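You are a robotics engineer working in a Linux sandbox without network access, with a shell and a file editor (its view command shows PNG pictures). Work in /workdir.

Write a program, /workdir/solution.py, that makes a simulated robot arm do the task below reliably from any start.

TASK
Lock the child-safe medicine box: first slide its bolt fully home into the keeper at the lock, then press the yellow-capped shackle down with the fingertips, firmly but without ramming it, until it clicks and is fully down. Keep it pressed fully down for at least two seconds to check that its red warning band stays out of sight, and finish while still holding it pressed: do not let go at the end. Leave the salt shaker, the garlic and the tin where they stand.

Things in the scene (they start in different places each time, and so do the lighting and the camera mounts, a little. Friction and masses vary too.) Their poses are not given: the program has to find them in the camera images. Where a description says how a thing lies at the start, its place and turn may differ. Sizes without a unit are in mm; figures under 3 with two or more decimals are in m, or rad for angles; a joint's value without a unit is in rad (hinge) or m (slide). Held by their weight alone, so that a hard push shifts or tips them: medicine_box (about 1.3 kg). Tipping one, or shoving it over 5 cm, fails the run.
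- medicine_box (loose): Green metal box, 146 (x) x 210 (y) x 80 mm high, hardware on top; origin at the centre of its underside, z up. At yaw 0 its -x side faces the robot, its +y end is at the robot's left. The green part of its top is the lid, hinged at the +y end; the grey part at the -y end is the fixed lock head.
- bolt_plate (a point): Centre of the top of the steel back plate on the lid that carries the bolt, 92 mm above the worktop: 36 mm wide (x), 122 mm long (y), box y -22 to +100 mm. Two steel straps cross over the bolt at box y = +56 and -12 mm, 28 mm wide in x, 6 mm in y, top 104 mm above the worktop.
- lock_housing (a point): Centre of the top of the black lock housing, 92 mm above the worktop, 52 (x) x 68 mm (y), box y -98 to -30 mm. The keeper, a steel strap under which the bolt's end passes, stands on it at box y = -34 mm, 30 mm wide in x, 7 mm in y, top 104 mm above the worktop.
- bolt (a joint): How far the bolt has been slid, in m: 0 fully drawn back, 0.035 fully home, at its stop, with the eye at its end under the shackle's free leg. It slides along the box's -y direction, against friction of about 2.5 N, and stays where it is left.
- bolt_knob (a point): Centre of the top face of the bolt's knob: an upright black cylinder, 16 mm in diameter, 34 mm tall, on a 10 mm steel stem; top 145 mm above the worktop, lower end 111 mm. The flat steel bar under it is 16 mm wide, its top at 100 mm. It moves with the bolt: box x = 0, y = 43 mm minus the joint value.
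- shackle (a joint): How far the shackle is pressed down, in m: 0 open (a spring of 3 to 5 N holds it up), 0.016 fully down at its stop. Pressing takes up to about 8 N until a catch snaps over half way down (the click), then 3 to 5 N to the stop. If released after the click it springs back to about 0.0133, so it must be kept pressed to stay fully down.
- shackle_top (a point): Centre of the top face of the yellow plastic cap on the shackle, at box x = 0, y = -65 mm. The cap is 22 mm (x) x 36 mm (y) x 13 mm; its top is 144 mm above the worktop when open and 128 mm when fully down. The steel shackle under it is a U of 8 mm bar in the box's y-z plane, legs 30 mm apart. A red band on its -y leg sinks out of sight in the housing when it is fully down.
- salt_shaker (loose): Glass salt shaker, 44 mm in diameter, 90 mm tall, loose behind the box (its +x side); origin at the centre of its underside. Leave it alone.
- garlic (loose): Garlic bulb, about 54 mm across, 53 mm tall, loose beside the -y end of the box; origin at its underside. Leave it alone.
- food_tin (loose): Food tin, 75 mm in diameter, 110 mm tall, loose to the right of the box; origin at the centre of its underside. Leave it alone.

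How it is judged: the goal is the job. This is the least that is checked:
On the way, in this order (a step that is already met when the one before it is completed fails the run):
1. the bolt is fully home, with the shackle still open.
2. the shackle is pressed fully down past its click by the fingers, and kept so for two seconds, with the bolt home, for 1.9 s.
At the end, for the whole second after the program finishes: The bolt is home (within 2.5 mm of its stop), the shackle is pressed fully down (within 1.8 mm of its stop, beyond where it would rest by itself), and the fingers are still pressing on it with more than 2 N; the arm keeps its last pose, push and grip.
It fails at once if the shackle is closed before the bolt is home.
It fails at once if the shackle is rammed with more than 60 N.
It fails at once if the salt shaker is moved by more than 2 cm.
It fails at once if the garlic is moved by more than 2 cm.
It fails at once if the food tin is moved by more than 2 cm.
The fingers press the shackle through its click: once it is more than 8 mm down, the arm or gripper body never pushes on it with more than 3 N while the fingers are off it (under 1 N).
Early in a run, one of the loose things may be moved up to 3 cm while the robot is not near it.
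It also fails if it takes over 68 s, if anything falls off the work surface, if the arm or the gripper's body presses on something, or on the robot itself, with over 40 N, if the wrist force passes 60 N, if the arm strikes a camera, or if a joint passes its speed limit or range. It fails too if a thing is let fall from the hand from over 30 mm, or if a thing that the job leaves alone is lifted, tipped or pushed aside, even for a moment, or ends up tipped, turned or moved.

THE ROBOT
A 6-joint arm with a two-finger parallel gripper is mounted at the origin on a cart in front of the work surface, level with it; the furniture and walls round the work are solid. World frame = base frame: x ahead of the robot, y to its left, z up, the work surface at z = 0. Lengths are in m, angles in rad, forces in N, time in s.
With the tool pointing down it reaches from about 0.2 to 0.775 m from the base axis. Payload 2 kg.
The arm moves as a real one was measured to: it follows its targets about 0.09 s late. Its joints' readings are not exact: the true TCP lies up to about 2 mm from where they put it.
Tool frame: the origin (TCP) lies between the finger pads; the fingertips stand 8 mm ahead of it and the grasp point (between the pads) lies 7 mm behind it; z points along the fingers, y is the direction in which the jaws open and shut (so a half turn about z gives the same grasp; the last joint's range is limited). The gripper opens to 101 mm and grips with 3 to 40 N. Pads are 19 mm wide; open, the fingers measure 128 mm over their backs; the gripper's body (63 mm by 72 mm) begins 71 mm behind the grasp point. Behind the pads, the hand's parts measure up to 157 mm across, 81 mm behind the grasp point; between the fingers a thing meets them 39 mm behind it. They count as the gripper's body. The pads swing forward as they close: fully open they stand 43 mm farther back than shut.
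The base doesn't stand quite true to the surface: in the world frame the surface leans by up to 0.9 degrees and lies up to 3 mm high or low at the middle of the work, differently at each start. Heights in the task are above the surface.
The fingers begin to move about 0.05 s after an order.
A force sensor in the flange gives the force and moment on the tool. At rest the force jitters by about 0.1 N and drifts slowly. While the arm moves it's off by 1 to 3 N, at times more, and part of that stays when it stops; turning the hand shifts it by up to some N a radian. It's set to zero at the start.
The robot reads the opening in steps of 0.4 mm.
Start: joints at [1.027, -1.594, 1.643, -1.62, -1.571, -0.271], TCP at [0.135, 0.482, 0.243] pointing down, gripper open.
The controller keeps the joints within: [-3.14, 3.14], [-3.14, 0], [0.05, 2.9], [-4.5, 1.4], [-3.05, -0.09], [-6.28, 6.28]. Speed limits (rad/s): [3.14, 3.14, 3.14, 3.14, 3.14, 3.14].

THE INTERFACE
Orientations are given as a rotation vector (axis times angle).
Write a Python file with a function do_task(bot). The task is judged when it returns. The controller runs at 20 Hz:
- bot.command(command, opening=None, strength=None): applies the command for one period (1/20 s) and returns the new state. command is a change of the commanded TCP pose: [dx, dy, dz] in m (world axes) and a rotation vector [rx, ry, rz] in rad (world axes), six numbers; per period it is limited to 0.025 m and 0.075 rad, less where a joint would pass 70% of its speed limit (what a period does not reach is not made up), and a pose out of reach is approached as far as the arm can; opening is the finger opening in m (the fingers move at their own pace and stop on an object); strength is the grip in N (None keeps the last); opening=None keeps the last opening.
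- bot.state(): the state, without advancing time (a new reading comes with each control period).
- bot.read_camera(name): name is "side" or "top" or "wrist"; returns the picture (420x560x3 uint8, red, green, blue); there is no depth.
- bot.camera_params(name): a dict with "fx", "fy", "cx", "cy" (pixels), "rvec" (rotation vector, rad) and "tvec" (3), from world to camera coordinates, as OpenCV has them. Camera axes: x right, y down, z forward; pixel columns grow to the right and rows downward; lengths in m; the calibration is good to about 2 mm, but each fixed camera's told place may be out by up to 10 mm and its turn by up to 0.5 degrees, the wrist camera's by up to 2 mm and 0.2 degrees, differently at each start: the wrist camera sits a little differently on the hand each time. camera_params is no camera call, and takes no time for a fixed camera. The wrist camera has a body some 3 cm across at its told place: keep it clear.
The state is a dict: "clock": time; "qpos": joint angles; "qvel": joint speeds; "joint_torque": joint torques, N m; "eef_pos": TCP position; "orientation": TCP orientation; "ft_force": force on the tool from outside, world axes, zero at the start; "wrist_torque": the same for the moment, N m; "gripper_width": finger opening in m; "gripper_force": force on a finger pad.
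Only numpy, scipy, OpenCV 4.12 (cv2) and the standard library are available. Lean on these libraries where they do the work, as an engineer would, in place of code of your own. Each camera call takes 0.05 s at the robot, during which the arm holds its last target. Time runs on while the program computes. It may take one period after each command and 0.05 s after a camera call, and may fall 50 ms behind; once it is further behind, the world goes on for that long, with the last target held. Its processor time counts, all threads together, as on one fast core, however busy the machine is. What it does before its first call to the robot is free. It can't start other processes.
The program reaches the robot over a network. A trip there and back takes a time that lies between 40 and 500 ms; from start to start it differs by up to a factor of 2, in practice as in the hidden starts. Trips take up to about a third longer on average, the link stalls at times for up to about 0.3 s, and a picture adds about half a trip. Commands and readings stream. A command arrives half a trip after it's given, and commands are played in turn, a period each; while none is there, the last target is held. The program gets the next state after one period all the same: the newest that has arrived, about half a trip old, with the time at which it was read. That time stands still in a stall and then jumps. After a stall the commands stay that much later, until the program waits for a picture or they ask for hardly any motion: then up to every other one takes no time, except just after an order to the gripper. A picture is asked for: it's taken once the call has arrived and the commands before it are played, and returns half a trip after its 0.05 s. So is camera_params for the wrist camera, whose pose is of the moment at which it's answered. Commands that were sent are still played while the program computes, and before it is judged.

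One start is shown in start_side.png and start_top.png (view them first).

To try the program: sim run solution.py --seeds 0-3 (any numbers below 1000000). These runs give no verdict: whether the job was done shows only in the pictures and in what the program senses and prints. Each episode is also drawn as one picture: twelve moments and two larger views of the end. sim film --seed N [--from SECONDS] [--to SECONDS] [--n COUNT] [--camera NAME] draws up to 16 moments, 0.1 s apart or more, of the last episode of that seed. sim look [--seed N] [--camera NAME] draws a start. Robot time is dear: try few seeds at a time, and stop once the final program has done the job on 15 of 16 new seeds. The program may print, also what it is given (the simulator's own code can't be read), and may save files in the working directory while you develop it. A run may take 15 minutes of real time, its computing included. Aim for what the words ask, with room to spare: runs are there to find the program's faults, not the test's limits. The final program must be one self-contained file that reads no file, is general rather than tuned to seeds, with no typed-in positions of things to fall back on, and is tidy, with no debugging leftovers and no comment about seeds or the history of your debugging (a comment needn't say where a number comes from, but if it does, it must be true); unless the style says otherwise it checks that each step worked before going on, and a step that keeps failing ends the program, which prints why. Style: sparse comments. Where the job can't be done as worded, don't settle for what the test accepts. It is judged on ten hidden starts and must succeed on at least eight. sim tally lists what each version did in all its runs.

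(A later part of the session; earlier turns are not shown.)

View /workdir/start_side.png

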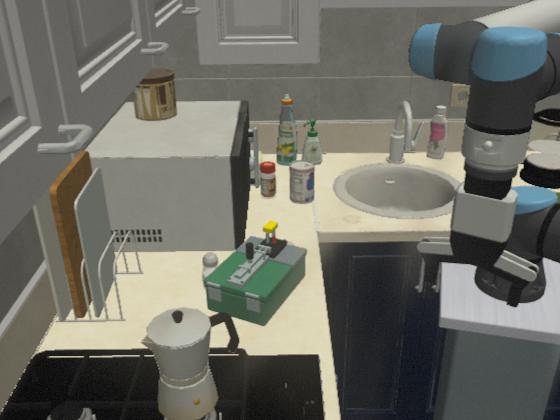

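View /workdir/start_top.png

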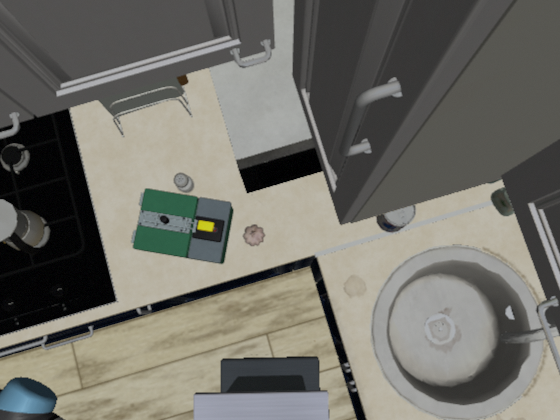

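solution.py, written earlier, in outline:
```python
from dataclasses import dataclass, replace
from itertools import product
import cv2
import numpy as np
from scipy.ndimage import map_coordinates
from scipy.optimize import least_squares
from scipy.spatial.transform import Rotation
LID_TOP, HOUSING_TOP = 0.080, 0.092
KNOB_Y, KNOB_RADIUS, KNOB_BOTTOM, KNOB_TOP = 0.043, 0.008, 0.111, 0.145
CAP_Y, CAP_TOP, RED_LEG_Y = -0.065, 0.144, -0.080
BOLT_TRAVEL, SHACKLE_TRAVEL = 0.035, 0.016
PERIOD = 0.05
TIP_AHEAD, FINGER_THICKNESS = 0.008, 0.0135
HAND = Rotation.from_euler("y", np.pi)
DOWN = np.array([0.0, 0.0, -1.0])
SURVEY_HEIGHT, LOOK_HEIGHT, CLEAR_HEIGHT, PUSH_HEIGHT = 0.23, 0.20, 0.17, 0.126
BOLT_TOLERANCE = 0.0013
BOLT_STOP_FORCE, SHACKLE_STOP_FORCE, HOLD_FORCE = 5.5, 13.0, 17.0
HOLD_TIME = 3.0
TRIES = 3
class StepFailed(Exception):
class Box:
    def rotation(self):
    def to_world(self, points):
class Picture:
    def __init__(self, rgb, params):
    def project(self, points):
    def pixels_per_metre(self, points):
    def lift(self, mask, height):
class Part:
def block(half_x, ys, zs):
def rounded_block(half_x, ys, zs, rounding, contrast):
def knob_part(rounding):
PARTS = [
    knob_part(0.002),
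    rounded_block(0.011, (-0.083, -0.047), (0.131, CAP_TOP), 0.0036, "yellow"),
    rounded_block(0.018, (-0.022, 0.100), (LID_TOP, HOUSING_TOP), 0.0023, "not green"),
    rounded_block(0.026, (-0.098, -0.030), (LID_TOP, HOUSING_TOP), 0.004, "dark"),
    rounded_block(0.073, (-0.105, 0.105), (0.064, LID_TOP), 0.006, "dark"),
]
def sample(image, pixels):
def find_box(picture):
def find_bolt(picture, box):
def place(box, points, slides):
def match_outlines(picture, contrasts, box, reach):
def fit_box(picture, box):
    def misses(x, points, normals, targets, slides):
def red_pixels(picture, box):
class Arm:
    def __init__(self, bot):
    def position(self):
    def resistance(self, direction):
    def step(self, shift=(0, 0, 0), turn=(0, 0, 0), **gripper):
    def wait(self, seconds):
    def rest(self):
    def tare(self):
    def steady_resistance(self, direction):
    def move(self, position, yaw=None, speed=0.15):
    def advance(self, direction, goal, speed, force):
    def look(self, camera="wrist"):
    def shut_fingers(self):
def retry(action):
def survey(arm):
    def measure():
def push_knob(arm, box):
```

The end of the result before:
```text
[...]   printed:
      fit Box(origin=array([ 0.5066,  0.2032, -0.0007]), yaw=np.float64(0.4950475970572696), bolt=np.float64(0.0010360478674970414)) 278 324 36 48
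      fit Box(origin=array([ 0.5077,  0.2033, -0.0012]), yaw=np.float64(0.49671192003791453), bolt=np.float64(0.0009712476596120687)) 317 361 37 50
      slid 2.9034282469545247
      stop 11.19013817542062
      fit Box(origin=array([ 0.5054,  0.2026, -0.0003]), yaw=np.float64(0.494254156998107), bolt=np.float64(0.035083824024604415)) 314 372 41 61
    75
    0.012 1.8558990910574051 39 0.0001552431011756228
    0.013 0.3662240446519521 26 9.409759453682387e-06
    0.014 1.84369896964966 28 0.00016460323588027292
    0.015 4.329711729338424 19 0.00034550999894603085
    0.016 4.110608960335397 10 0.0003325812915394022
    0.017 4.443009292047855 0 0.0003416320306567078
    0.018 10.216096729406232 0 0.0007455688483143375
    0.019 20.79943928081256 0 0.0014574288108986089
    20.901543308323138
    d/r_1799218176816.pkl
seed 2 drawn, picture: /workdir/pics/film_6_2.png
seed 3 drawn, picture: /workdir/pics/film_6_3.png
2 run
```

```bash
cd /workdir; cat > v8.py <<'E'
import pickle,sys,cv2,numpy as np
from scipy.spatial.transform import Rotation as R
np.set_printoptions(precision=2,suppress=True,linewidth=150)
rows=[]
for f,c,yaw in (('d/r_1799218170287.pkl',[.5407,.194,.0027],-.4155),('d/r_1799218176816.pkl',[.5077,.2033,-.0012],.4967)):
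    log,shots=pickle.load(open(f,'rb')); Ri=R.from_euler('z',-yaw)
    for P,s in log[::3]:
        p=Ri.apply(s['eef_pos']-c)*1e3
        if p[2]<127 or (p[2]<159 and p[1]<-50): print('%.2f'%s['clock'],Ri.apply(P-c)*1e3,p,Ri.apply(s['ft_force']),'%.1f'%(s['gripper_force']))
    print()
    rows.append(np.hstack([cv2.resize(shots[i][2][150:270,200:330,::-1],None,fx=3,fy=3,interpolation=cv2.INTER_CUBIC) for i in (3,-5,-4,-3,-1)]))
    rows.append(cv2.resize(shots[3][2][150:270,130:520,::-1],None,fx=5,fy=5,interpolation=cv2.INTER_CUBIC))
cv2.imwrite('d/z.png',np.vstack(rows))
E
python3 v8.py
```

View /workdir/d/z.png

```text
7.57 [ -0.04  66.07 125.96] [ -0.04  66.07 125.97] [-1.39  1.75  0.05] 0.0
7.72 [ -0.04  65.47 125.96] [ -0.03  66.09 125.97] [-1.16  1.88 -0.2 ] 0.0
7.87 [ -0.04  63.67 125.96] [ -0.05  66.09 125.97] [-1.46  1.81 -0.04] 0.0
8.02 [ -0.04  61.87 125.96] [ -0.02  65.06 125.95] [-0.73  1.23  0.41] 0.0
8.17 [ -0.04  60.07 125.96] [ -0.03  63.3  125.97] [-0.76  1.03  0.14] 0.0
8.32 [ -0.04  58.27 125.96] [ -0.04  61.51 125.97] [-0.96  1.4  -0.32] 0.0
8.46 [ -0.04  56.47 125.96] [ -0.04  59.8  125.96] [ 0.27  1.72 -0.39] 0.0
8.61 [ -0.04  54.67 125.96] [ -0.01  58.   125.98] [-0.49  0.88 -0.62] 0.0
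8.78 [ -0.04  52.87 125.96] [ -0.05  56.16 126.  ] [-0.27  3.58 -1.09] 1.1
8.92 [ -0.04  51.07 125.96] [ -0.09  54.59 126.  ] [-0.09  3.77 -1.15] 1.1
9.06 [ -0.04  49.27 125.96] [ -0.1   52.88 125.99] [-0.69  3.91 -0.7 ] 1.1
9.22 [ -0.04  47.47 125.96] [ -0.12  51.   125.98] [-0.78  3.61 -1.57] 1.1
9.36 [ -0.04  45.67 125.96] [ -0.14  49.32 125.97] [-0.86  4.1  -0.48] 1.1
9.51 [ -0.04  43.87 125.96] [ -0.17  47.5  125.96] [-1.24  3.08 -0.87] 1.1
9.62 [ -0.04  42.07 125.96] [ -0.17  46.21 125.96] [-1.74  3.62 -0.79] 1.1
9.82 [ -0.04  41.47 125.96] [ -0.19  43.91 125.94] [-2.02  3.66 -1.4 ] 1.0
9.97 [ -0.04  39.67 125.96] [ -0.21  42.8  125.92] [-1.66  3.29 -1.08] 1.0
10.12 [ -0.04  37.87 125.96] [ -0.22  41.56 125.91] [-1.04  3.69 -1.91] 1.0
10.27 [ -0.04  36.07 125.96] [ -0.23  39.82 125.93] [-1.28  3.54 -1.72] 1.0
10.42 [ -0.04  34.52 125.96] [ -0.25  38.   125.92] [-1.94  3.74 -1.03] 1.0
10.57 [ -0.04  34.52 125.96] [ -0.27  36.21 125.9 ] [-1.92  3.6  -1.5 ] 1.0
10.92 [ -0.04  34.52 125.96] [ -0.26  34.82 125.93] [-1.51  3.98 -0.96] 1.0
11.07 [ -0.04  34.45 125.96] [ -0.25  34.83 125.91] [-1.35  4.2  -1.04] 1.0
11.22 [ -0.04  34.22 125.96] [ -0.26  34.82 125.91] [-1.23  4.13 -1.12] 1.0
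11.38 [ -0.04  34.   125.96] [ -0.27  34.71 125.91] [-1.57  3.83 -1.04] 1.0
11.53 [ -0.04  33.77 125.96] [ -0.24  34.48 125.93] [-1.6   3.82 -1.21] 1.0
11.68 [ -0.04  33.55 125.96] [ -0.28  34.26 125.9 ] [-1.89  3.45 -1.1 ] 1.0
11.82 [ -0.04  33.32 125.96] [ -0.26  34.01 125.91] [-1.42  3.69 -0.8 ] 1.0
11.97 [ -0.04  33.1  125.96] [ -0.27  33.81 125.9 ] [-1.14  4.06 -0.58] 1.0
12.12 [ -0.04  32.87 125.96] [ -0.29  33.6  125.91] [-1.25  3.89 -1.08] 1.0
12.28 [ -0.04  32.65 125.96] [ -0.28  33.35 125.9 ] [-1.37  3.72 -0.94] 1.0
12.43 [ -0.04  32.42 125.96] [ -0.27  33.14 125.92] [-1.32  4.17 -1.08] 1.0
12.57 [ -0.04  32.2  125.96] [ -0.26  32.91 125.91] [-1.22  3.94 -1.02] 1.0
12.72 [ -0.04  31.97 125.96] [ -0.27  32.68 125.91] [-1.09  3.59 -0.78] 1.0
12.86 [ -0.04  31.75 125.96] [ -0.27  32.49 125.92] [-1.62  3.49 -0.89] 1.0
13.03 [ -0.04  31.52 125.96] [ -0.27  32.21 125.9 ] [-1.7   3.61 -0.61] 1.0
13.18 [ -0.04  31.3  125.96] [ -0.27  32.01 125.9 ] [-1.72  3.4  -0.76] 1.0
13.32 [ -0.04  31.07 125.96] [ -0.27  31.8  125.92] [-1.83  3.45 -0.79] 1.0
13.47 [ -0.04  30.85 125.96] [ -0.27  31.58 125.92] [-2.18  3.29 -0.85] 1.0
13.62 [ -0.04  30.62 125.96] [ -0.28  31.33 125.91] [-1.92  3.52 -0.75] 1.0
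13.78 [ -0.04  30.4  125.96] [ -0.27  31.11 125.92] [-1.62  4.08 -0.91] 1.0
13.92 [ -0.04  30.17 125.96] [ -0.3  30.9 125.9] [-1.47  3.98 -1.15] 1.0
14.07 [ -0.04  29.95 125.96] [ -0.29  30.65 125.9 ] [-1.67  3.8  -1.15] 1.0
14.22 [ -0.04  29.72 125.96] [ -0.29  30.43 125.89] [-1.62  3.92 -1.21] 1.0
14.38 [ -0.04  29.5  125.96] [ -0.28  30.21 125.9 ] [-1.62  3.92 -1.19] 1.0
14.53 [ -0.04  29.27 125.96] [ -0.29  29.99 125.91] [-1.96  4.27 -1.37] 1.0
14.68 [ -0.04  29.05 125.96] [ -0.29  29.77 125.91] [-1.78  4.46 -1.34] 1.0
14.82 [ -0.04  28.82 125.96] [ -0.29  29.53 125.9 ] [-1.96  4.06 -1.36] 1.0
14.97 [ -0.04  28.6  125.96] [ -0.27  29.3  125.92] [-1.85  3.98 -1.2 ] 1.0
15.12 [ -0.04  28.37 125.96] [ -0.29  29.09 125.91] [-2.41  4.35 -1.05] 1.0
15.28 [ -0.04  28.15 125.96] [ -0.29  28.86 125.9 ] [-2.41  4.14 -1.23] 1.0
15.42 [ -0.04  27.92 125.96] [ -0.3   28.63 125.89] [-2.09  4.41 -0.93] 1.0
15.57 [ -0.04  27.7  125.96] [ -0.3   28.4  125.88] [-2.71  4.53 -0.55] 1.0
15.72 [ -0.04  27.47 125.96] [ -0.29  28.26 125.92] [-2.21  5.12 -0.73] 1.4
15.88 [ -0.04  27.25 125.96] [ -0.31  28.16 125.95] [-2.82  6.48 -1.13] 1.9
16.02 [ -0.04  27.02 125.96] [ -0.34  28.04 125.93] [-2.47  7.45 -1.01] 2.4
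16.18 [ -0.04  26.8  125.96] [ -0.35  27.94 125.97] [-2.35  8.52 -1.11] 2.7
16.32 [ -0.04  26.57 125.96] [ -0.32  27.79 126.02] [-2.07  8.76 -0.77] 3.0
16.48 [ -0.04  26.52 125.96] [ -0.31  27.63 126.1 ] [-1.83  9.29 -0.57] 3.3
16.79 [ -0.04  26.52 125.96] [ -0.31  27.47 126.14] [-1.98  9.54 -0.07] 3.5
16.96 [ -0.04  26.52 125.96] [ -0.33  27.46 126.12] [-2.42  9.55 -0.03] 3.5
17.11 [ -0.04  28.37 125.96] [ -0.32  27.48 126.13] [-2.24  9.43 -0.14] 3.5
17.27 [ -0.04  31.64 125.96] [ -0.35  27.74 126.1 ] [-2.08  8.47 -1.21] 2.9
17.41 [ -0.04  32.52 127.04] [ -0.14  29.24 125.95] [-1.37  1.6  -0.43] 0.0
17.56 [ -0.04  32.52 141.16] [ -0.03  31.93 125.96] [-0.67  1.31 -0.1 ] 0.0
20.65 [ -2.21 -64.82 158.  ] [ -2.19 -64.82 158.01] [-0.77  0.84 -0.28] 0.0
20.80 [ -2.21 -64.82 157.5 ] [ -2.19 -64.81 158.02] [-0.64  0.83  0.01] 0.0
20.95 [ -2.21 -64.82 156.75] [ -2.18 -64.81 157.96] [-0.6   0.97 -0.19] 0.0
21.09 [ -2.21 -64.82 156.  ] [ -2.18 -64.81 157.4 ] [-0.92  1.87 -0.48] 0.0
21.25 [ -2.21 -64.82 155.25] [ -2.19 -64.8  156.61] [-1.3   1.33 -0.23] 0.0
21.40 [ -2.21 -64.82 154.5 ] [ -2.19 -64.81 155.85] [-0.83  1.29 -0.48] 0.0
21.55 [ -2.21 -64.82 153.75] [ -2.19 -64.82 155.11] [-0.76  1.39 -0.03] 0.0
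21.70 [ -2.21 -64.82 153.  ] [ -2.19 -64.82 154.35] [-0.73  1.    0.71] 0.0
21.85 [ -2.21 -64.82 152.25] [ -2.18 -64.82 153.62] [-0.49  0.59  0.07] 0.0
22.00 [ -2.21 -64.82 151.5 ] [ -2.21 -64.82 152.84] [-0.04  0.53  0.11] 0.0
22.15 [ -2.21 -64.82 150.75] [ -2.21 -64.82 152.09] [-0.64  0.95  0.53] 0.0
22.30 [ -2.21 -64.82 150.  ] [ -2.18 -64.81 151.38] [-0.55  1.42  0.4 ] 0.0
22.45 [ -2.21 -64.82 149.25] [ -2.16 -64.76 150.72] [-1.46  0.32  2.7 ] 1.2
22.60 [ -2.21 -64.82 148.5 ] [ -2.17 -64.79 149.98] [-1.39 -0.49  2.14] 1.3
22.75 [ -2.21 -64.82 147.75] [ -2.16 -64.76 149.29] [-1.67 -0.01  3.4 ] 1.5
22.89 [ -2.21 -64.82 147.  ] [ -2.15 -64.73 148.68] [-2.51 -0.27  5.64] 2.6
23.05 [ -2.21 -64.82 146.25] [ -2.15 -64.7  148.06] [-4.14 -0.21  6.34] 3.1
23.19 [ -2.21 -64.82 145.5 ] [ -2.14 -64.7  147.39] [-3.47 -0.31  4.78] 1.9
23.35 [ -2.21 -64.82 144.75] [ -2.18 -64.7  146.56] [-3.82  0.16  6.61] 3.0
23.50 [ -2.21 -64.82 144.  ] [ -2.14 -64.68 145.82] [-4.56 -0.37  9.92] 4.5
23.65 [ -2.21 -64.82 143.25] [ -2.15 -64.71 145.01] [-3.28  0.43  7.67] 3.5
23.80 [ -2.21 -64.82 142.5 ] [ -2.17 -64.72 144.13] [-2.94  0.1   5.3 ] 2.1
23.95 [ -2.21 -64.82 141.9 ] [ -2.17 -64.72 143.36] [-2.2   0.85  3.77] 1.3
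24.10 [ -2.21 -64.82 141.6 ] [ -2.19 -64.72 142.56] [-1.48  1.23  2.3 ] 0.6
24.24 [ -2.21 -64.82 141.3 ] [ -2.12 -64.76 142.07] [-1.15  1.51  3.21] 1.2
24.40 [ -2.21 -64.82 141.  ] [ -2.12 -64.78 141.71] [-0.25  1.61  1.21] 0.3
24.55 [ -2.21 -64.82 140.7 ] [ -2.13 -64.79 141.36] [-0.58  1.12  2.78] 1.4
24.70 [ -2.21 -64.82 140.4 ] [ -2.21 -64.8  140.96] [-0.18  0.94  0.36] 0.0
24.84 [ -2.21 -64.82 140.1 ] [ -2.22 -64.81 140.65] [-0.78  0.89  0.64] 0.0
25.00 [ -2.21 -64.82 140.  ] [ -2.16 -64.76 140.49] [-1.51  0.58  3.93] 1.6
25.15 [ -2.21 -64.82 140.  ] [ -2.2  -64.8  140.12] [-0.44  1.16  0.1 ] 0.0
25.78 [ -2.21 -64.82 139.8 ] [ -2.21 -64.82 140.01] [-0.38  1.28  0.18] 0.0
25.93 [ -2.21 -64.82 139.5 ] [ -2.21 -64.82 139.97] [-0.12  0.96  0.28] 0.0
26.08 [ -2.21 -64.82 139.2 ] [ -2.18 -64.82 139.75] [-0.18  0.75  0.41] 0.0
26.23 [ -2.21 -64.82 139.  ] [ -2.19 -64.81 139.45] [-0.41  0.79  0.47] 0.0
26.38 [ -2.21 -64.82 139.  ] [ -2.18 -64.82 139.16] [-0.57  0.33 -0.15] 0.0
27.01 [ -2.21 -64.82 138.9 ] [ -2.19 -64.8  139.04] [-0.67  0.51  0.19] 0.2
27.18 [ -2.21 -64.82 138.6 ] [ -2.18 -64.81 139.05] [-0.66  0.37  0.18] 0.2
27.32 [ -2.21 -64.82 138.3 ] [ -2.18 -64.8  138.86] [-0.9   0.23  0.02] 0.0
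27.48 [ -2.21 -64.82 138.  ] [ -2.18 -64.8  138.56] [-1.03  0.1   1.37] 0.7
27.62 [ -2.21 -64.82 138.  ] [ -2.16 -64.79 138.32] [-0.94  0.43  1.11] 0.5
27.77 [ -2.21 -64.82 138.  ] [ -2.15 -64.79 138.13] [-1.21  0.39  1.98] 0.9
28.36 [ -2.21 -64.82 137.7 ] [ -2.15 -64.78 138.16] [-1.45  0.54  2.17] 1.0
28.58 [ -2.21 -64.82 137.5 ] [ -2.14 -64.77 138.09] [-0.45  0.44  1.03] 0.4
28.73 [ -2.21 -64.82 137.2 ] [ -2.12 -64.78 137.88] [-0.54  0.48  2.5 ] 0.9
28.88 [ -2.21 -64.82 137.  ] [ -2.13 -64.76 137.67] [-0.76  0.84  3.18] 1.3
29.01 [ -2.21 -64.82 137.  ] [ -2.1  -64.76 137.45] [-0.97  0.56  3.63] 1.6
29.70 [ -2.21 -64.82 136.9 ] [ -2.11 -64.74 137.26] [-0.97  0.45  3.85] 1.8
29.85 [ -2.21 -64.82 136.6 ] [ -2.12 -64.74 137.26] [-1.24  0.52  4.05] 1.8
30.00 [ -2.21 -64.82 136.3 ] [ -2.08 -64.75 137.1 ] [-1.49 -0.01  4.46] 1.9
30.15 [ -2.21 -64.82 136.  ] [ -2.08 -64.75 136.81] [-1.23  0.4   4.17] 1.9
30.30 [ -2.21 -64.82 136.  ] [ -2.1  -64.74 136.52] [-1.32  0.75  4.2 ] 1.9
30.45 [ -2.21 -64.82 136.  ] [ -2.07 -64.76 136.32] [-1.38  0.38  4.49] 1.9
31.29 [ -2.21 -64.82 135.7 ] [ -2.08 -64.75 136.28] [-1.59  0.24  4.45] 1.9
31.44 [ -2.21 -64.82 135.4 ] [ -2.07 -64.76 136.19] [-1.35  0.63  4.36] 1.9
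31.59 [ -2.21 -64.82 135.1 ] [ -2.1  -64.74 135.93] [-1.68  0.55  3.84] 2.0
31.74 [ -2.21 -64.82 135.  ] [ -2.09 -64.73 135.65] [-1.47  0.93  4.46] 2.0
31.89 [ -2.21 -64.82 135.  ] [ -2.11 -64.75 135.34] [-1.71  1.2   4.06] 2.0
32.48 [ -2.21 -64.82 134.8 ] [ -2.09 -64.73 135.3 ] [-1.95  1.13  4.35] 2.0
32.67 [ -2.21 -64.82 134.6 ] [ -2.11 -64.73 135.29] [-1.96  1.08  4.07] 2.0
32.83 [ -2.21 -64.82 134.3 ] [ -2.09 -64.73 135.1 ] [-2.03  0.86  4.08] 2.0
32.98 [ -2.21 -64.82 134.  ] [ -2.1  -64.75 134.81] [-2.48  1.05  4.22] 2.0
33.12 [ -2.21 -64.82 134.  ] [ -2.04 -64.72 134.69] [-3.27 -0.06  7.64] 3.7
33.27 [ -2.21 -64.82 134.  ] [ -2.02 -64.7  134.63] [-3.89 -0.42  9.5 ] 4.6
33.92 [ -2.21 -64.82 133.7 ] [ -2.   -64.72 134.64] [-4.12 -0.29  9.57] 4.6
34.07 [ -2.21 -64.82 133.4 ] [ -2.   -64.71 134.59] [-4.44 -0.68 11.71] 5.5
34.21 [ -2.21 -64.82 133.1 ] [ -1.94 -64.7  134.52] [-5.31 -1.36 14.31] 7.1
34.38 [ -2.21 -64.82 133.  ] [ -1.9  -64.69 134.43] [-6.75 -2.44 18.62] 9.0
34.47 [ -2.21 -64.82 133.  ] [ -1.88 -64.68 134.37] [-7.25 -2.66 20.35] 10.1
35.17 [ -2.21 -64.82 133.  ] [ -1.87 -64.68 134.35] [-7.87 -2.91 20.76] 10.5
35.33 [ -2.21 -64.82 133.  ] [ -1.86 -64.67 134.38] [-7.74 -2.97 20.77] 10.5
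35.48 [ -2.21 -64.82 133.  ] [ -1.88 -64.66 134.37] [-7.8  -3.07 20.89] 10.5
35.62 [ -2.21 -64.82 133.  ] [ -1.87 -64.68 134.35] [-7.78 -2.88 20.89] 10.5
35.77 [ -2.21 -64.82 133.  ] [ -1.86 -64.68 134.37] [-7.53 -2.97 21.16] 10.5
35.93 [ -2.21 -64.82 133.  ] [ -1.87 -64.67 134.36] [-7.61 -2.99 20.97] 10.5
36.07 [ -2.21 -64.82 133.  ] [ -1.86 -64.68 134.36] [-8.04 -3.25 21.15] 10.5
36.23 [ -2.21 -64.82 133.  ] [ -1.88 -64.67 134.35] [-7.78 -3.3  20.69] 10.5
36.36 [ -2.21 -64.82 133.  ] [ -1.84 -64.69 134.36] [-7.68 -3.23 20.86] 10.5
36.52 [ -2.21 -64.82 133.  ] [ -1.88 -64.68 134.36] [-7.78 -3.04 20.92] 10.5
36.67 [ -2.21 -64.82 133.  ] [ -1.87 -64.68 134.35] [-7.6  -3.14 20.89] 10.5
36.83 [ -2.21 -64.82 133.  ] [ -1.87 -64.67 134.37] [-7.95 -3.03 20.95] 10.5
36.97 [ -2.21 -64.82 133.  ] [ -1.86 -64.68 134.37] [-7.73 -2.9  21.09] 10.5
37.12 [ -2.21 -64.82 133.  ] [ -1.85 -64.67 134.36] [-7.68 -3.06 21.07] 10.5
37.27 [ -2.21 -64.82 133.  ] [ -1.85 -64.68 134.38] [-7.77 -2.88 20.75] 10.5
37.42 [ -2.21 -64.82 133.  ] [ -1.84 -64.67 134.39] [-7.66 -2.85 20.87] 10.5
37.58 [ -2.21 -64.82 133.  ] [ -1.85 -64.68 134.38] [-7.36 -2.71 21.1 ] 10.5

10.12 [ -0.03  73.55 125.99] [ -0.05  73.56 125.96] [-2.46 -0.01 -0.43] 0.0
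10.27 [ -0.03  72.35 125.99] [ -0.03  73.54 125.98] [-2.53  0.07 -0.2 ] 0.0
10.41 [ -0.03  70.55 125.99] [ -0.03  73.52 125.98] [-2.33 -0.1  -0.22] 0.0
10.58 [ -0.03  68.75 125.99] [ -0.01  72.98 126.  ] [-1.86  0.3  -0.49] 0.0
10.72 [ -0.03  66.95 125.99] [ -0.02  71.35 126.  ] [-1.91 -0.34 -1.47] 0.0
10.86 [ -0.03  65.15 125.99] [ -0.02  69.76 125.97] [-1.89  0.19 -0.49] 0.0
11.02 [ -0.03  63.35 125.99] [ -0.    67.86 125.99] [-2.06 -0.04 -0.7 ] 0.0
11.18 [ -0.03  61.55 125.99] [ -0.02  65.97 125.99] [-2.19  0.17 -1.02] 0.0
11.33 [ -0.03  59.75 125.99] [ -0.03  64.21 125.98] [-2.33  0.47 -1.62] 0.2
11.48 [ -0.03  57.95 125.99] [ -0.03  63.18 125.96] [-3.18  3.29 -1.8 ] 1.2
11.62 [ -0.03  56.15 125.99] [ -0.05  61.52 125.96] [-2.55  3.36 -1.15] 1.2
11.78 [ -0.03  54.35 125.99] [ -0.06  59.62 125.95] [-3.66  2.85 -0.88] 1.3
11.93 [ -0.03  52.55 125.99] [ -0.09  57.92 125.94] [-2.46  3.04 -0.8 ] 1.3
12.07 [ -0.03  50.75 125.99] [ -0.1   56.14 125.94] [-3.35  2.3  -0.83] 1.3
12.22 [ -0.03  48.95 125.99] [ -0.13  54.31 125.94] [-3.76  3.03 -0.16] 1.3
12.38 [ -0.03  47.15 125.99] [ -0.13  52.54 125.95] [-4.    2.89  0.11] 1.3
12.53 [ -0.03  45.35 125.99] [ -0.16  50.62 125.94] [-4.02  3.34 -0.08] 1.4
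12.67 [ -0.03  43.55 125.99] [ -0.18  49.02 125.92] [-4.13  2.9  -0.25] 1.4
12.82 [ -0.03  41.75 125.99] [ -0.2   47.12 125.92] [-4.61  3.14  0.36] 1.4
12.97 [ -0.03  39.95 125.99] [ -0.22  45.41 125.91] [-4.11  2.65 -0.48] 1.4
13.11 [ -0.03  38.15 125.99] [ -0.23  43.72 125.91] [-4.87  2.9   0.03] 1.4
13.26 [ -0.03  36.35 125.99] [ -0.24  41.93 125.91] [-5.61  2.62 -0.24] 1.5
13.42 [ -0.03  34.55 125.99] [ -0.25  40.02 125.9 ] [-5.12  2.81  0.16] 1.5
13.58 [ -0.03  34.52 125.99] [ -0.27  38.01 125.91] [-4.99  3.06 -0.58] 1.5
14.04 [ -0.03  34.52 125.99] [ -0.29  34.85 125.9 ] [-5.17  2.78  0.81] 1.5
14.18 [ -0.03  34.52 125.99] [ -0.29  34.85 125.9 ] [-5.5   3.16  1.01] 1.5
14.33 [ -0.03  34.3  125.99] [ -0.27  34.85 125.91] [-5.23  3.4   1.16] 1.5
14.49 [ -0.03  34.07 125.99] [ -0.29  34.86 125.89] [-4.93  3.02  1.02] 1.5
14.62 [ -0.03  33.85 125.99] [ -0.29  34.72 125.89] [-5.41  3.08  0.77] 1.5
14.79 [ -0.03  33.62 125.99] [ -0.28  34.5  125.92] [-5.61  3.57  0.49] 1.5
14.94 [ -0.03  33.4  125.99] [ -0.29  34.27 125.9 ] [-5.63  3.35  0.54] 1.5
15.08 [ -0.03  33.17 125.99] [ -0.29  34.07 125.9 ] [-6.23  3.21  0.6 ] 1.5
15.23 [ -0.03  32.95 125.99] [ -0.3   33.83 125.9 ] [-6.1   2.84  0.52] 1.5
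15.39 [ -0.03  32.72 125.99] [ -0.28  33.61 125.91] [-5.49  2.95  0.87] 1.5
15.54 [ -0.03  32.5  125.99] [ -0.29  33.4  125.9 ] [-5.44  2.51  0.54] 1.5
15.68 [ -0.03  32.27 125.99] [ -0.29  33.18 125.9 ] [-5.14  2.72  0.77] 1.5
15.82 [ -0.03  32.05 125.99] [ -0.31  32.96 125.89] [-5.03  2.02  0.98] 1.5
15.98 [ -0.03  31.82 125.99] [ -0.31  32.7  125.89] [-5.22  1.9   1.21] 1.5
16.12 [ -0.03  31.6  125.99] [ -0.3   32.51 125.89] [-5.48  2.43  0.88] 1.5
16.27 [ -0.03  31.37 125.99] [ -0.3   32.29 125.89] [-5.42  2.38  1.14] 1.5
16.43 [ -0.03  31.15 125.99] [ -0.29  32.03 125.9 ] [-5.77  2.7   1.36] 1.5
16.59 [ -0.03  30.92 125.99] [ -0.28  31.81 125.9 ] [-5.72  2.76  0.93] 1.5
16.73 [ -0.03  30.7  125.99] [ -0.3   31.6  125.91] [-5.86  2.51  0.96] 1.5
16.89 [ -0.03  30.47 125.99] [ -0.3   31.36 125.9 ] [-6.32  3.07  0.54] 1.5
17.02 [ -0.03  30.25 125.99] [ -0.29  31.14 125.91] [-5.71  2.73  0.78] 1.5
17.18 [ -0.03  30.02 125.99] [ -0.29  30.9  125.91] [-5.25  3.03  0.87] 1.5
17.32 [ -0.03  29.8  125.99] [ -0.29  30.69 125.9 ] [-5.28  2.67  1.02] 1.5
17.48 [ -0.03  29.57 125.99] [ -0.31  30.45 125.89] [-5.62  3.08  1.19] 1.5
17.64 [ -0.03  29.35 125.99] [ -0.3   30.22 125.89] [-5.15  3.21  0.98] 1.5
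17.79 [ -0.03  29.12 125.99] [ -0.3   30.05 125.9 ] [-5.2   4.08  1.23] 1.8
17.93 [ -0.03  28.9  125.99] [ -0.31  29.95 125.9 ] [-5.17  4.67  1.44] 2.3
18.08 [ -0.03  28.67 125.99] [ -0.3   29.86 125.89] [-5.36  5.63  1.91] 2.8
18.24 [ -0.03  28.45 125.99] [ -0.3   29.77 125.9 ] [-5.39  6.41  2.17] 3.4
18.38 [ -0.03  28.22 125.99] [ -0.31  29.68 125.89] [-5.34  6.95  2.59] 3.9
18.53 [ -0.03  28.   125.99] [ -0.31  29.6  125.88] [-5.33  8.12  2.56] 4.4
18.68 [ -0.03  27.77 125.99] [ -0.29  29.53 125.9 ] [-5.42  9.38  2.72] 5.0
18.83 [ -0.03  27.77 125.99] [ -0.3   29.43 125.89] [-4.86 10.17  2.83] 5.5
18.97 [ -0.03  27.77 125.99] [ -0.28  29.3  125.92] [-5.34 11.26  3.78] 5.9
19.41 [ -0.03  27.77 125.99] [ -0.25  29.21 125.97] [-5.78 11.32  4.01] 6.1
19.57 [ -0.03  28.65 125.99] [ -0.23  29.21 125.99] [-5.81 11.4   3.83] 6.1
19.73 [ -0.03  31.92 125.99] [ -0.25  29.2  125.97] [-5.64 11.31  3.95] 6.1
19.88 [ -0.03  33.77 125.99] [ -0.26  29.52 125.95] [-4.58  9.66  2.51] 5.1
20.02 [ -0.03  33.77 135.05] [ -0.13  30.72 125.97] [-1.79  0.51 -0.14] 0.0
20.18 [ -0.03  33.77 154.78] [ -0.02  33.26 125.98] [-2.57 -0.25 -1.06] 0.0
23.50 [ -2.54 -64.49 158.9 ] [ -2.53 -64.52 158.91] [-1.51 -0.58 -0.92] 0.0
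23.64 [ -2.54 -64.49 158.65] [ -2.54 -64.49 158.89] [-1.43 -0.04 -0.74] 0.0
23.79 [ -2.54 -64.49 157.9 ] [ -2.55 -64.5  158.91] [-1.68 -0.16 -0.77] 0.0
23.92 [ -2.54 -64.49 157.15] [ -2.54 -64.52 158.88] [-1.49 -0.07 -0.49] 0.0
24.09 [ -2.54 -64.49 156.4 ] [ -2.55 -64.5  158.2 ] [-1.56 -0.22 -0.56] 0.0
24.25 [ -2.54 -64.49 155.65] [ -2.52 -64.5  157.42] [-2.01  0.37 -0.53] 0.0
24.39 [ -2.54 -64.49 154.9 ] [ -2.54 -64.51 156.72] [-1.8   0.52 -0.53] 0.0
24.54 [ -2.54 -64.49 154.15] [ -2.54 -64.5  156.02] [-2.11 -0.03 -0.55] 0.0
24.70 [ -2.54 -64.49 153.4 ] [ -2.52 -64.48 155.27] [-1.99 -0.41 -0.3 ] 0.0
24.84 [ -2.54 -64.49 152.65] [ -2.54 -64.49 154.54] [-2.16  0.12 -1.15] 0.0
25.00 [ -2.54 -64.49 151.9 ] [ -2.54 -64.51 153.75] [-2.16  0.47 -0.61] 0.0
25.13 [ -2.54 -64.49 151.15] [ -2.54 -64.49 153.09] [-1.96  0.73 -0.69] 0.0
25.27 [ -2.54 -64.49 150.4 ] [ -2.55 -64.49 152.41] [-1.92  0.38 -0.73] 0.0
25.43 [ -2.54 -64.49 149.65] [ -2.5  -64.55 151.75] [-3.22  0.58  2.  ] 1.2
25.59 [ -2.54 -64.49 148.9 ] [ -2.49 -64.54 150.99] [-3.13  0.28  1.88] 1.3
25.73 [ -2.54 -64.49 148.15] [ -2.46 -64.54 150.3 ] [-3.69  0.32  2.74] 1.5
25.90 [ -2.54 -64.49 147.4 ] [ -2.46 -64.57 149.6 ] [-4.05  0.28  4.9 ] 2.5
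26.04 [ -2.54 -64.49 146.65] [ -2.49 -64.58 148.85] [-4.27  0.3   4.1 ] 2.6
26.19 [ -2.54 -64.49 145.9 ] [ -2.43 -64.6  148.3 ] [-5.42  1.06  7.84] 4.3
26.35 [ -2.54 -64.49 145.15] [ -2.38 -64.67 147.8 ] [-6.91  1.95 11.93] 6.5
26.49 [ -2.54 -64.49 144.4 ] [ -2.46 -64.58 146.84] [-4.35 -0.17  4.93] 2.9
26.64 [ -2.54 -64.49 143.65] [ -2.44 -64.57 145.95] [-3.65  0.63  4.84] 3.1
26.78 [ -2.54 -64.49 142.9 ] [ -2.45 -64.56 145.15] [-2.93 -0.12  2.92] 1.8
26.93 [ -2.54 -64.49 142.6 ] [ -2.45 -64.58 144.39] [-2.95 -0.29  3.11] 2.0
27.08 [ -2.54 -64.49 142.3 ] [ -2.44 -64.59 143.58] [-2.94 -0.74  2.42] 1.5
27.25 [ -2.54 -64.49 142.  ] [ -2.42 -64.63 142.97] [-2.12 -0.9   0.94] 1.0
27.40 [ -2.54 -64.49 141.7 ] [ -2.47 -64.55 142.57] [-2.24  0.09  1.46] 1.4
27.53 [ -2.54 -64.49 141.4 ] [ -2.47 -64.56 142.31] [-3.45  0.18  0.64] 1.2
27.70 [ -2.54 -64.49 141.1 ] [ -2.54 -64.49 141.85] [-2.87 -0.73 -0.61] 0.4
27.84 [ -2.54 -64.49 140.9 ] [ -2.53 -64.52 141.61] [-2.79 -1.45 -0.94] 0.0
27.99 [ -2.54 -64.49 140.9 ] [ -2.54 -64.52 141.27] [-3.08 -0.87 -0.65] 0.0
28.88 [ -2.54 -64.49 140.8 ] [ -2.5  -64.54 141.07] [-3.74 -0.66  1.13] 1.0
29.03 [ -2.54 -64.49 140.5 ] [ -2.5  -64.52 141.06] [-3.82 -0.73  1.3 ] 1.0
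29.18 [ -2.54 -64.49 140.2 ] [ -2.53 -64.52 141.  ] [-3.65 -0.21  1.5 ] 1.2
29.33 [ -2.54 -64.49 139.9 ] [ -2.55 -64.5  140.61] [-3.34 -0.76 -0.45] 0.0
29.48 [ -2.54 -64.49 139.9 ] [ -2.55 -64.5  140.31] [-2.78 -0.36 -0.53] 0.0
29.63 [ -2.54 -64.49 139.9 ] [ -2.53 -64.52 140.03] [-2.14 -0.34 -0.52] 0.0
30.52 [ -2.54 -64.49 139.6 ] [ -2.55 -64.5  139.9 ] [-2.36 -0.45 -0.26] 0.0
30.66 [ -2.54 -64.49 139.3 ] [ -2.54 -64.48 139.92] [-2.45 -0.66 -0.06] 0.0
30.81 [ -2.54 -64.49 139.  ] [ -2.54 -64.5  139.73] [-2.34 -0.01  0.26] 0.4
30.95 [ -2.54 -64.49 138.9 ] [ -2.52 -64.54 139.57] [-2.56 -0.03  1.87] 0.9
31.12 [ -2.54 -64.49 138.9 ] [ -2.48 -64.57 139.29] [-2.54 -0.71  0.91] 0.5
32.02 [ -2.54 -64.49 138.7 ] [ -2.47 -64.58 139.07] [-2.04 -0.39  1.33] 0.8
32.18 [ -2.54 -64.49 138.4 ] [ -2.47 -64.57 139.05] [-2.15 -0.36  1.29] 0.9
32.32 [ -2.54 -64.49 138.1 ] [ -2.45 -64.56 138.98] [-2.5  -0.49  1.75] 1.2
32.48 [ -2.54 -64.49 137.9 ] [ -2.43 -64.56 138.76] [-2.86 -0.38  2.5 ] 1.4
32.62 [ -2.54 -64.49 137.9 ] [ -2.4  -64.56 138.53] [-3.02 -0.44  2.8 ] 1.7
33.50 [ -2.54 -64.49 137.8 ] [ -2.4  -64.59 138.22] [-3.29 -0.41  3.61] 1.9
33.66 [ -2.54 -64.49 137.5 ] [ -2.4  -64.56 138.2 ] [-3.04 -0.14  3.46] 1.9
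33.81 [ -2.54 -64.49 137.2 ] [ -2.39 -64.57 138.2 ] [-2.9  -0.28  3.46] 1.9
33.96 [ -2.54 -64.49 136.9 ] [ -2.39 -64.57 137.97] [-2.98 -0.17  3.59] 1.9
34.11 [ -2.54 -64.49 136.9 ] [ -2.38 -64.6  137.68] [-2.96 -0.14  3.53] 1.9
34.26 [ -2.54 -64.49 136.9 ] [ -2.39 -64.59 137.37] [-2.55 -0.08  3.34] 1.9
35.14 [ -2.54 -64.49 136.6 ] [ -2.38 -64.56 137.24] [-2.6  -0.05  3.44] 1.9
35.29 [ -2.54 -64.49 136.3 ] [ -2.38 -64.6  137.26] [-2.58  0.28  3.55] 1.9
35.43 [ -2.54 -64.49 136.  ] [ -2.38 -64.58 137.06] [-2.69  0.28  3.56] 1.9
35.57 [ -2.54 -64.49 135.9 ] [ -2.38 -64.6  136.82] [-2.28  0.11  3.8 ] 2.0
35.75 [ -2.54 -64.49 135.9 ] [ -2.38 -64.6  136.49] [-2.39 -0.86  3.65] 2.0
36.67 [ -2.54 -64.49 135.7 ] [ -2.37 -64.59 136.25] [-2.35 -0.23  3.94] 2.0
36.82 [ -2.54 -64.49 135.4 ] [ -2.38 -64.58 136.25] [-2.22 -0.2   3.89] 2.0
36.98 [ -2.54 -64.49 135.1 ] [ -2.36 -64.59 136.14] [-2.23 -0.34  3.93] 2.0
37.10 [ -2.54 -64.49 134.9 ] [ -2.35 -64.61 135.93] [-1.85 -0.24  3.87] 2.0
37.26 [ -2.54 -64.49 134.9 ] [ -2.32 -64.63 135.74] [-2.7   0.12  6.76] 3.4
38.14 [ -2.54 -64.49 134.8 ] [ -2.3  -64.66 135.62] [-4.17  0.4   9.54] 4.8
38.30 [ -2.54 -64.49 134.5 ] [ -2.27 -64.67 135.66] [-4.03  0.23  9.88] 4.8
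38.44 [ -2.54 -64.49 134.2 ] [ -2.27 -64.65 135.62] [-4.46  0.34 10.43] 5.2
38.59 [ -2.54 -64.49 133.9 ] [ -2.24 -64.7  135.55] [-5.15  0.54 12.98] 6.5
38.73 [ -2.54 -64.49 133.9 ] [ -2.21 -64.77 135.47] [-6.33  0.72 15.75] 7.9
38.89 [ -2.54 -64.49 133.9 ] [ -2.15 -64.77 135.37] [-7.99  1.16 19.36] 9.6
39.78 [ -2.54 -64.49 133.9 ] [ -2.14 -64.8  135.36] [-7.76  1.43 19.95] 10.0
39.94 [ -2.54 -64.49 133.9 ] [ -2.14 -64.78 135.34] [-8.21  1.66 19.85] 10.0
40.08 [ -2.54 -64.49 133.9 ] [ -2.13 -64.79 135.36] [-7.9   1.7  20.09] 10.0
40.23 [ -2.54 -64.49 133.9 ] [ -2.13 -64.79 135.36] [-8.14  1.73 19.94] 10.0
40.39 [ -2.54 -64.49 133.9 ] [ -2.14 -64.8  135.35] [-7.94  1.59 20.  ] 10.0
40.53 [ -2.54 -64.49 133.9 ] [ -2.14 -64.81 135.34] [-7.92  1.6  20.08] 10.0
40.67 [ -2.54 -64.49 133.9 ] [ -2.12 -64.79 135.39] [-8.17  1.63 20.15] 10.0
40.84 [ -2.54 -64.49 133.9 ] [ -2.14 -64.79 135.34] [-8.02  1.52 20.07] 10.0
40.97 [ -2.54 -64.49 133.9 ] [ -2.13 -64.79 135.38] [-8.2   1.51 19.94] 10.0
41.10 [ -2.54 -64.49 133.9 ] [ -2.13 -64.79 135.35] [-8.1   1.42 20.01] 10.0
41.27 [ -2.54 -64.49 133.9 ] [ -2.14 -64.79 135.35] [-8.3   1.48 19.99] 10.0
41.44 [ -2.54 -64.49 133.9 ] [ -2.14 -64.78 135.34] [-8.08  1.61 20.07] 10.0
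41.59 [ -2.54 -64.49 133.9 ] [ -2.14 -64.79 135.35] [-8.17  1.64 20.11] 10.0
41.74 [ -2.54 -64.49 133.9 ] [ -2.14 -64.78 135.34] [-8.3   1.65 20.07] 10.0
41.88 [ -2.54 -64.49 133.9 ] [ -2.13 -64.78 135.34] [-8.15  1.55 19.98] 10.0
42.03 [ -2.54 -64.49 133.9 ] [ -2.14 -64.79 135.35] [-7.92  2.02 19.96] 10.0
```

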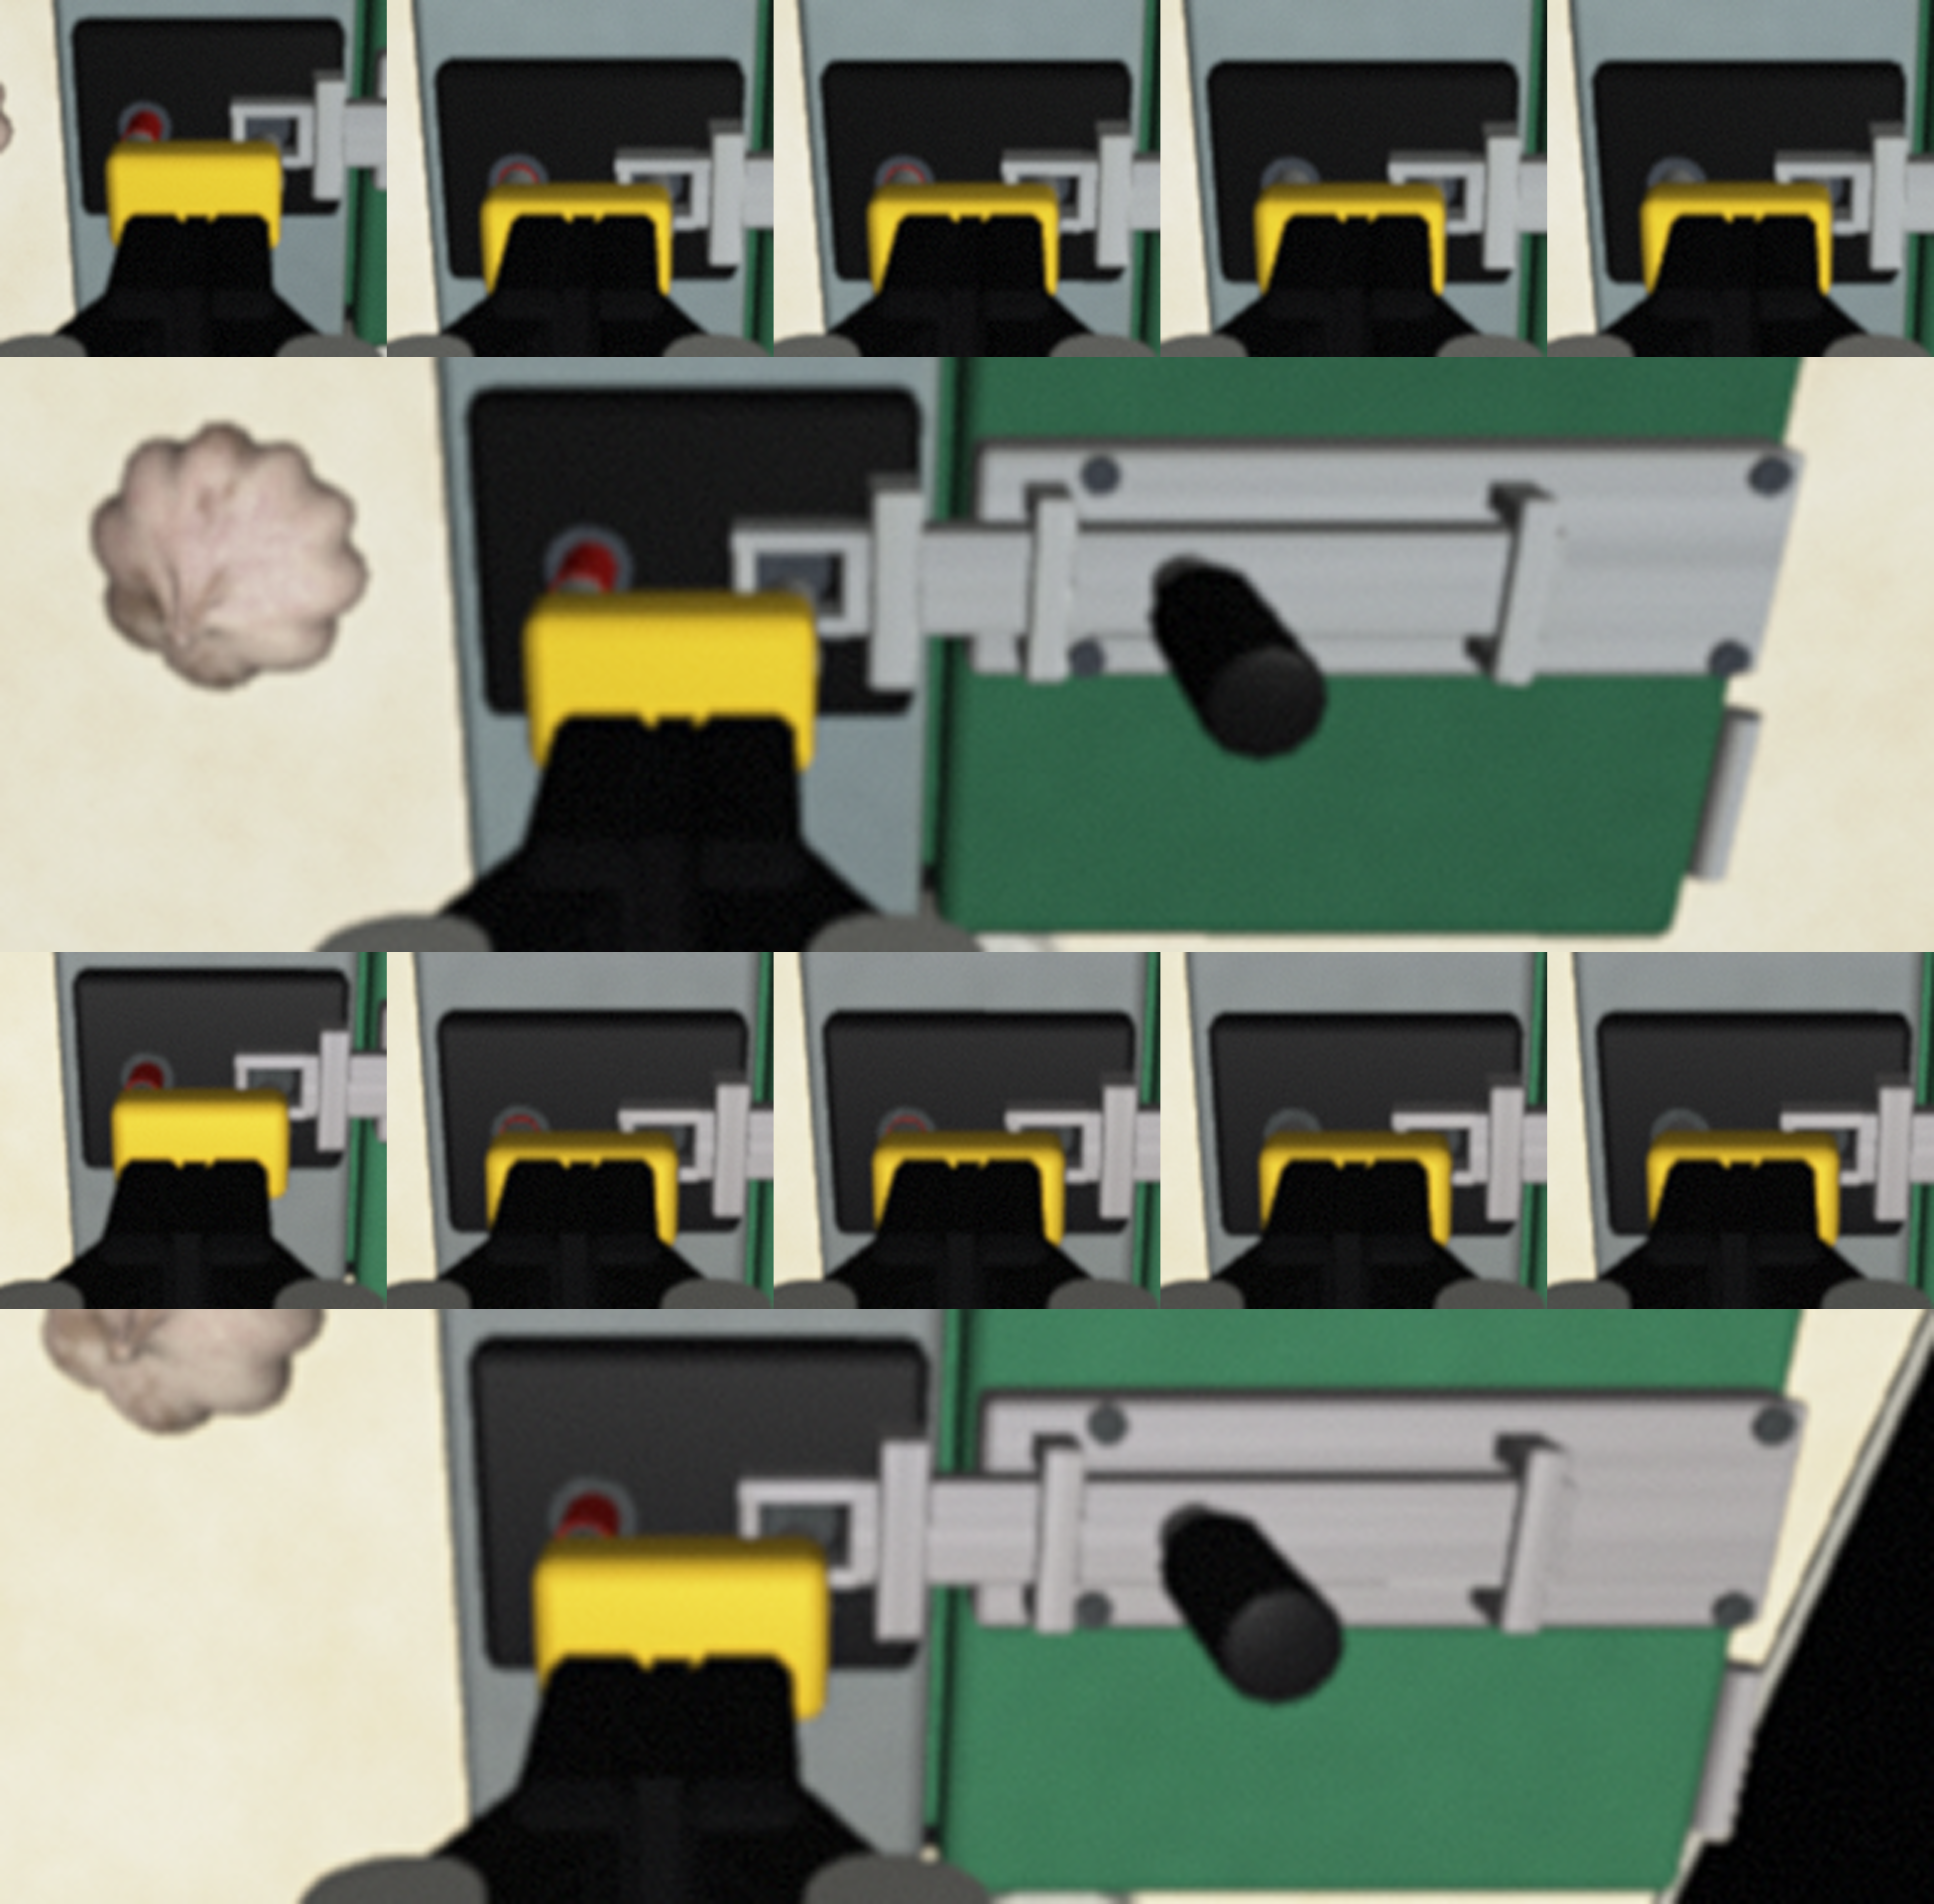

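```bash
cd /workdir; cat > v9.py <<'E'
import pickle,glob,cv2,numpy as np
import solution as S
from solution import *
np.set_printoptions(precision=2,suppress=True,linewidth=150)
for f in sorted(glob.glob('d/r_*')):
    log,shots=pickle.load(open(f,'rb'))
    for j in (1,2,3):
        pic=Picture(shots[j][2],shots[j][1])
        if j<3: b=find_box(pic)
        b=fit_box(pic,b)
        red, green, blue = cv2.split(pic.rgb.astype(np.float32))
        ch = {"dark": -green, "yellow": np.minimum(red, green) - blue, "not green": red - green}
        pts,nr,tg,sl=match_outlines(pic,ch,b,3)
        def m(x):
            w=x[:3]+Rotation.from_euler('xyz',[x[5],x[6],x[3]]).apply(pts-np.outer(sl,(0,x[4],0)))
            return np.sum((pic.project(w)-tg)*nr,1)
        r=least_squares(m,np.r_[b.origin,b.yaw,b.bolt,0,0],loss='cauchy',f_scale=.6,x_scale='jac')
        print(r.x*1e3,(abs(r.fun)<1.2).sum(),np.median(abs(r.fun)))
    ys=np.arange(-.070,-.038,.0001)
    P=np.array([[(x,y,.1) for y in ys] for x in (-.006,-.004,-.002)]).reshape(-1,3)
    pr=sample(green,pic.project(b.to_world(P))).reshape(3,-1).mean(0)
    d=pr[10:]-pr[:-10]; print('end',ys[d.argmax()+5],d.max(),pr[::10].round(), ys[np.argmax(pr>(pr.min()+pr.max())/2)])
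E
python3 v9.py
```

```text
  fit Box(origin=array([0.54, 0.19, 0.  ]), yaw=np.float64(-0.41562370973657997), bolt=np.float64(0.008478703303021346)) 311 332 46 46
[ 540.38  194.91    2.3  -413.31    7.68   12.47    1.8 ] 318 0.3008590762468768
  fit Box(origin=array([0.54, 0.19, 0.  ]), yaw=np.float64(-0.4154971254170566), bolt=np.float64(0.008446650334895327)) 346 362 50 50
[ 541.02  194.17    2.31 -413.72    7.76    7.29   -1.87] 351 0.2269571644473344
  fit Box(origin=array([0.54, 0.2 , 0.  ]), yaw=np.float64(-0.4151236097477333), bolt=np.float64(0.03700289346310832)) 324 369 56 63
[ 538.86  196.      2.14 -412.47   35.58   15.51    4.74] 344 0.21978482814186198
end -0.05889999999999969 79.4657 [ 23.  21.  21.  23.  21.  22.  22.  23.  22.  21.  26.  84. 155. 179. 155. 110. 101. 102. 100. 100. 100. 101. 101. 100.  99.  85.  76. 114. 162.
 171. 163. 136. 149.] -0.058799999999999686
  fit Box(origin=array([ 0.51,  0.2 , -0.  ]), yaw=np.float64(0.4950475970572696), bolt=np.float64(0.0010360478674970414)) 278 324 36 48
[507.94 203.91  -1.35 495.53   0.99   1.99 -17.54] 300 0.27952296827636486
  fit Box(origin=array([ 0.51,  0.2 , -0.  ]), yaw=np.float64(0.49671192003791453), bolt=np.float64(0.0009712476596120687)) 317 361 37 50
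[509.24 203.63  -1.56 495.88   1.19  -4.49 -18.75] 341 0.23999009419811423
  fit Box(origin=array([ 0.51,  0.2 , -0.  ]), yaw=np.float64(0.494254156998107), bolt=np.float64(0.035083824024604415)) 314 372 41 61
[506.39 203.44  -0.76 495.59  35.32   3.91 -15.63] 343 0.23471842576150814
end -0.05819999999999967 68.972824 [ 43.  43.  43.  43.  43.  43.  44.  43.  43.  42.  43.  61. 126. 169. 160. 117. 106. 111. 109. 105. 104. 105. 107. 108. 108. 103.  91.  95. 146.
 179. 183. 172. 148.] -0.058099999999999666
```

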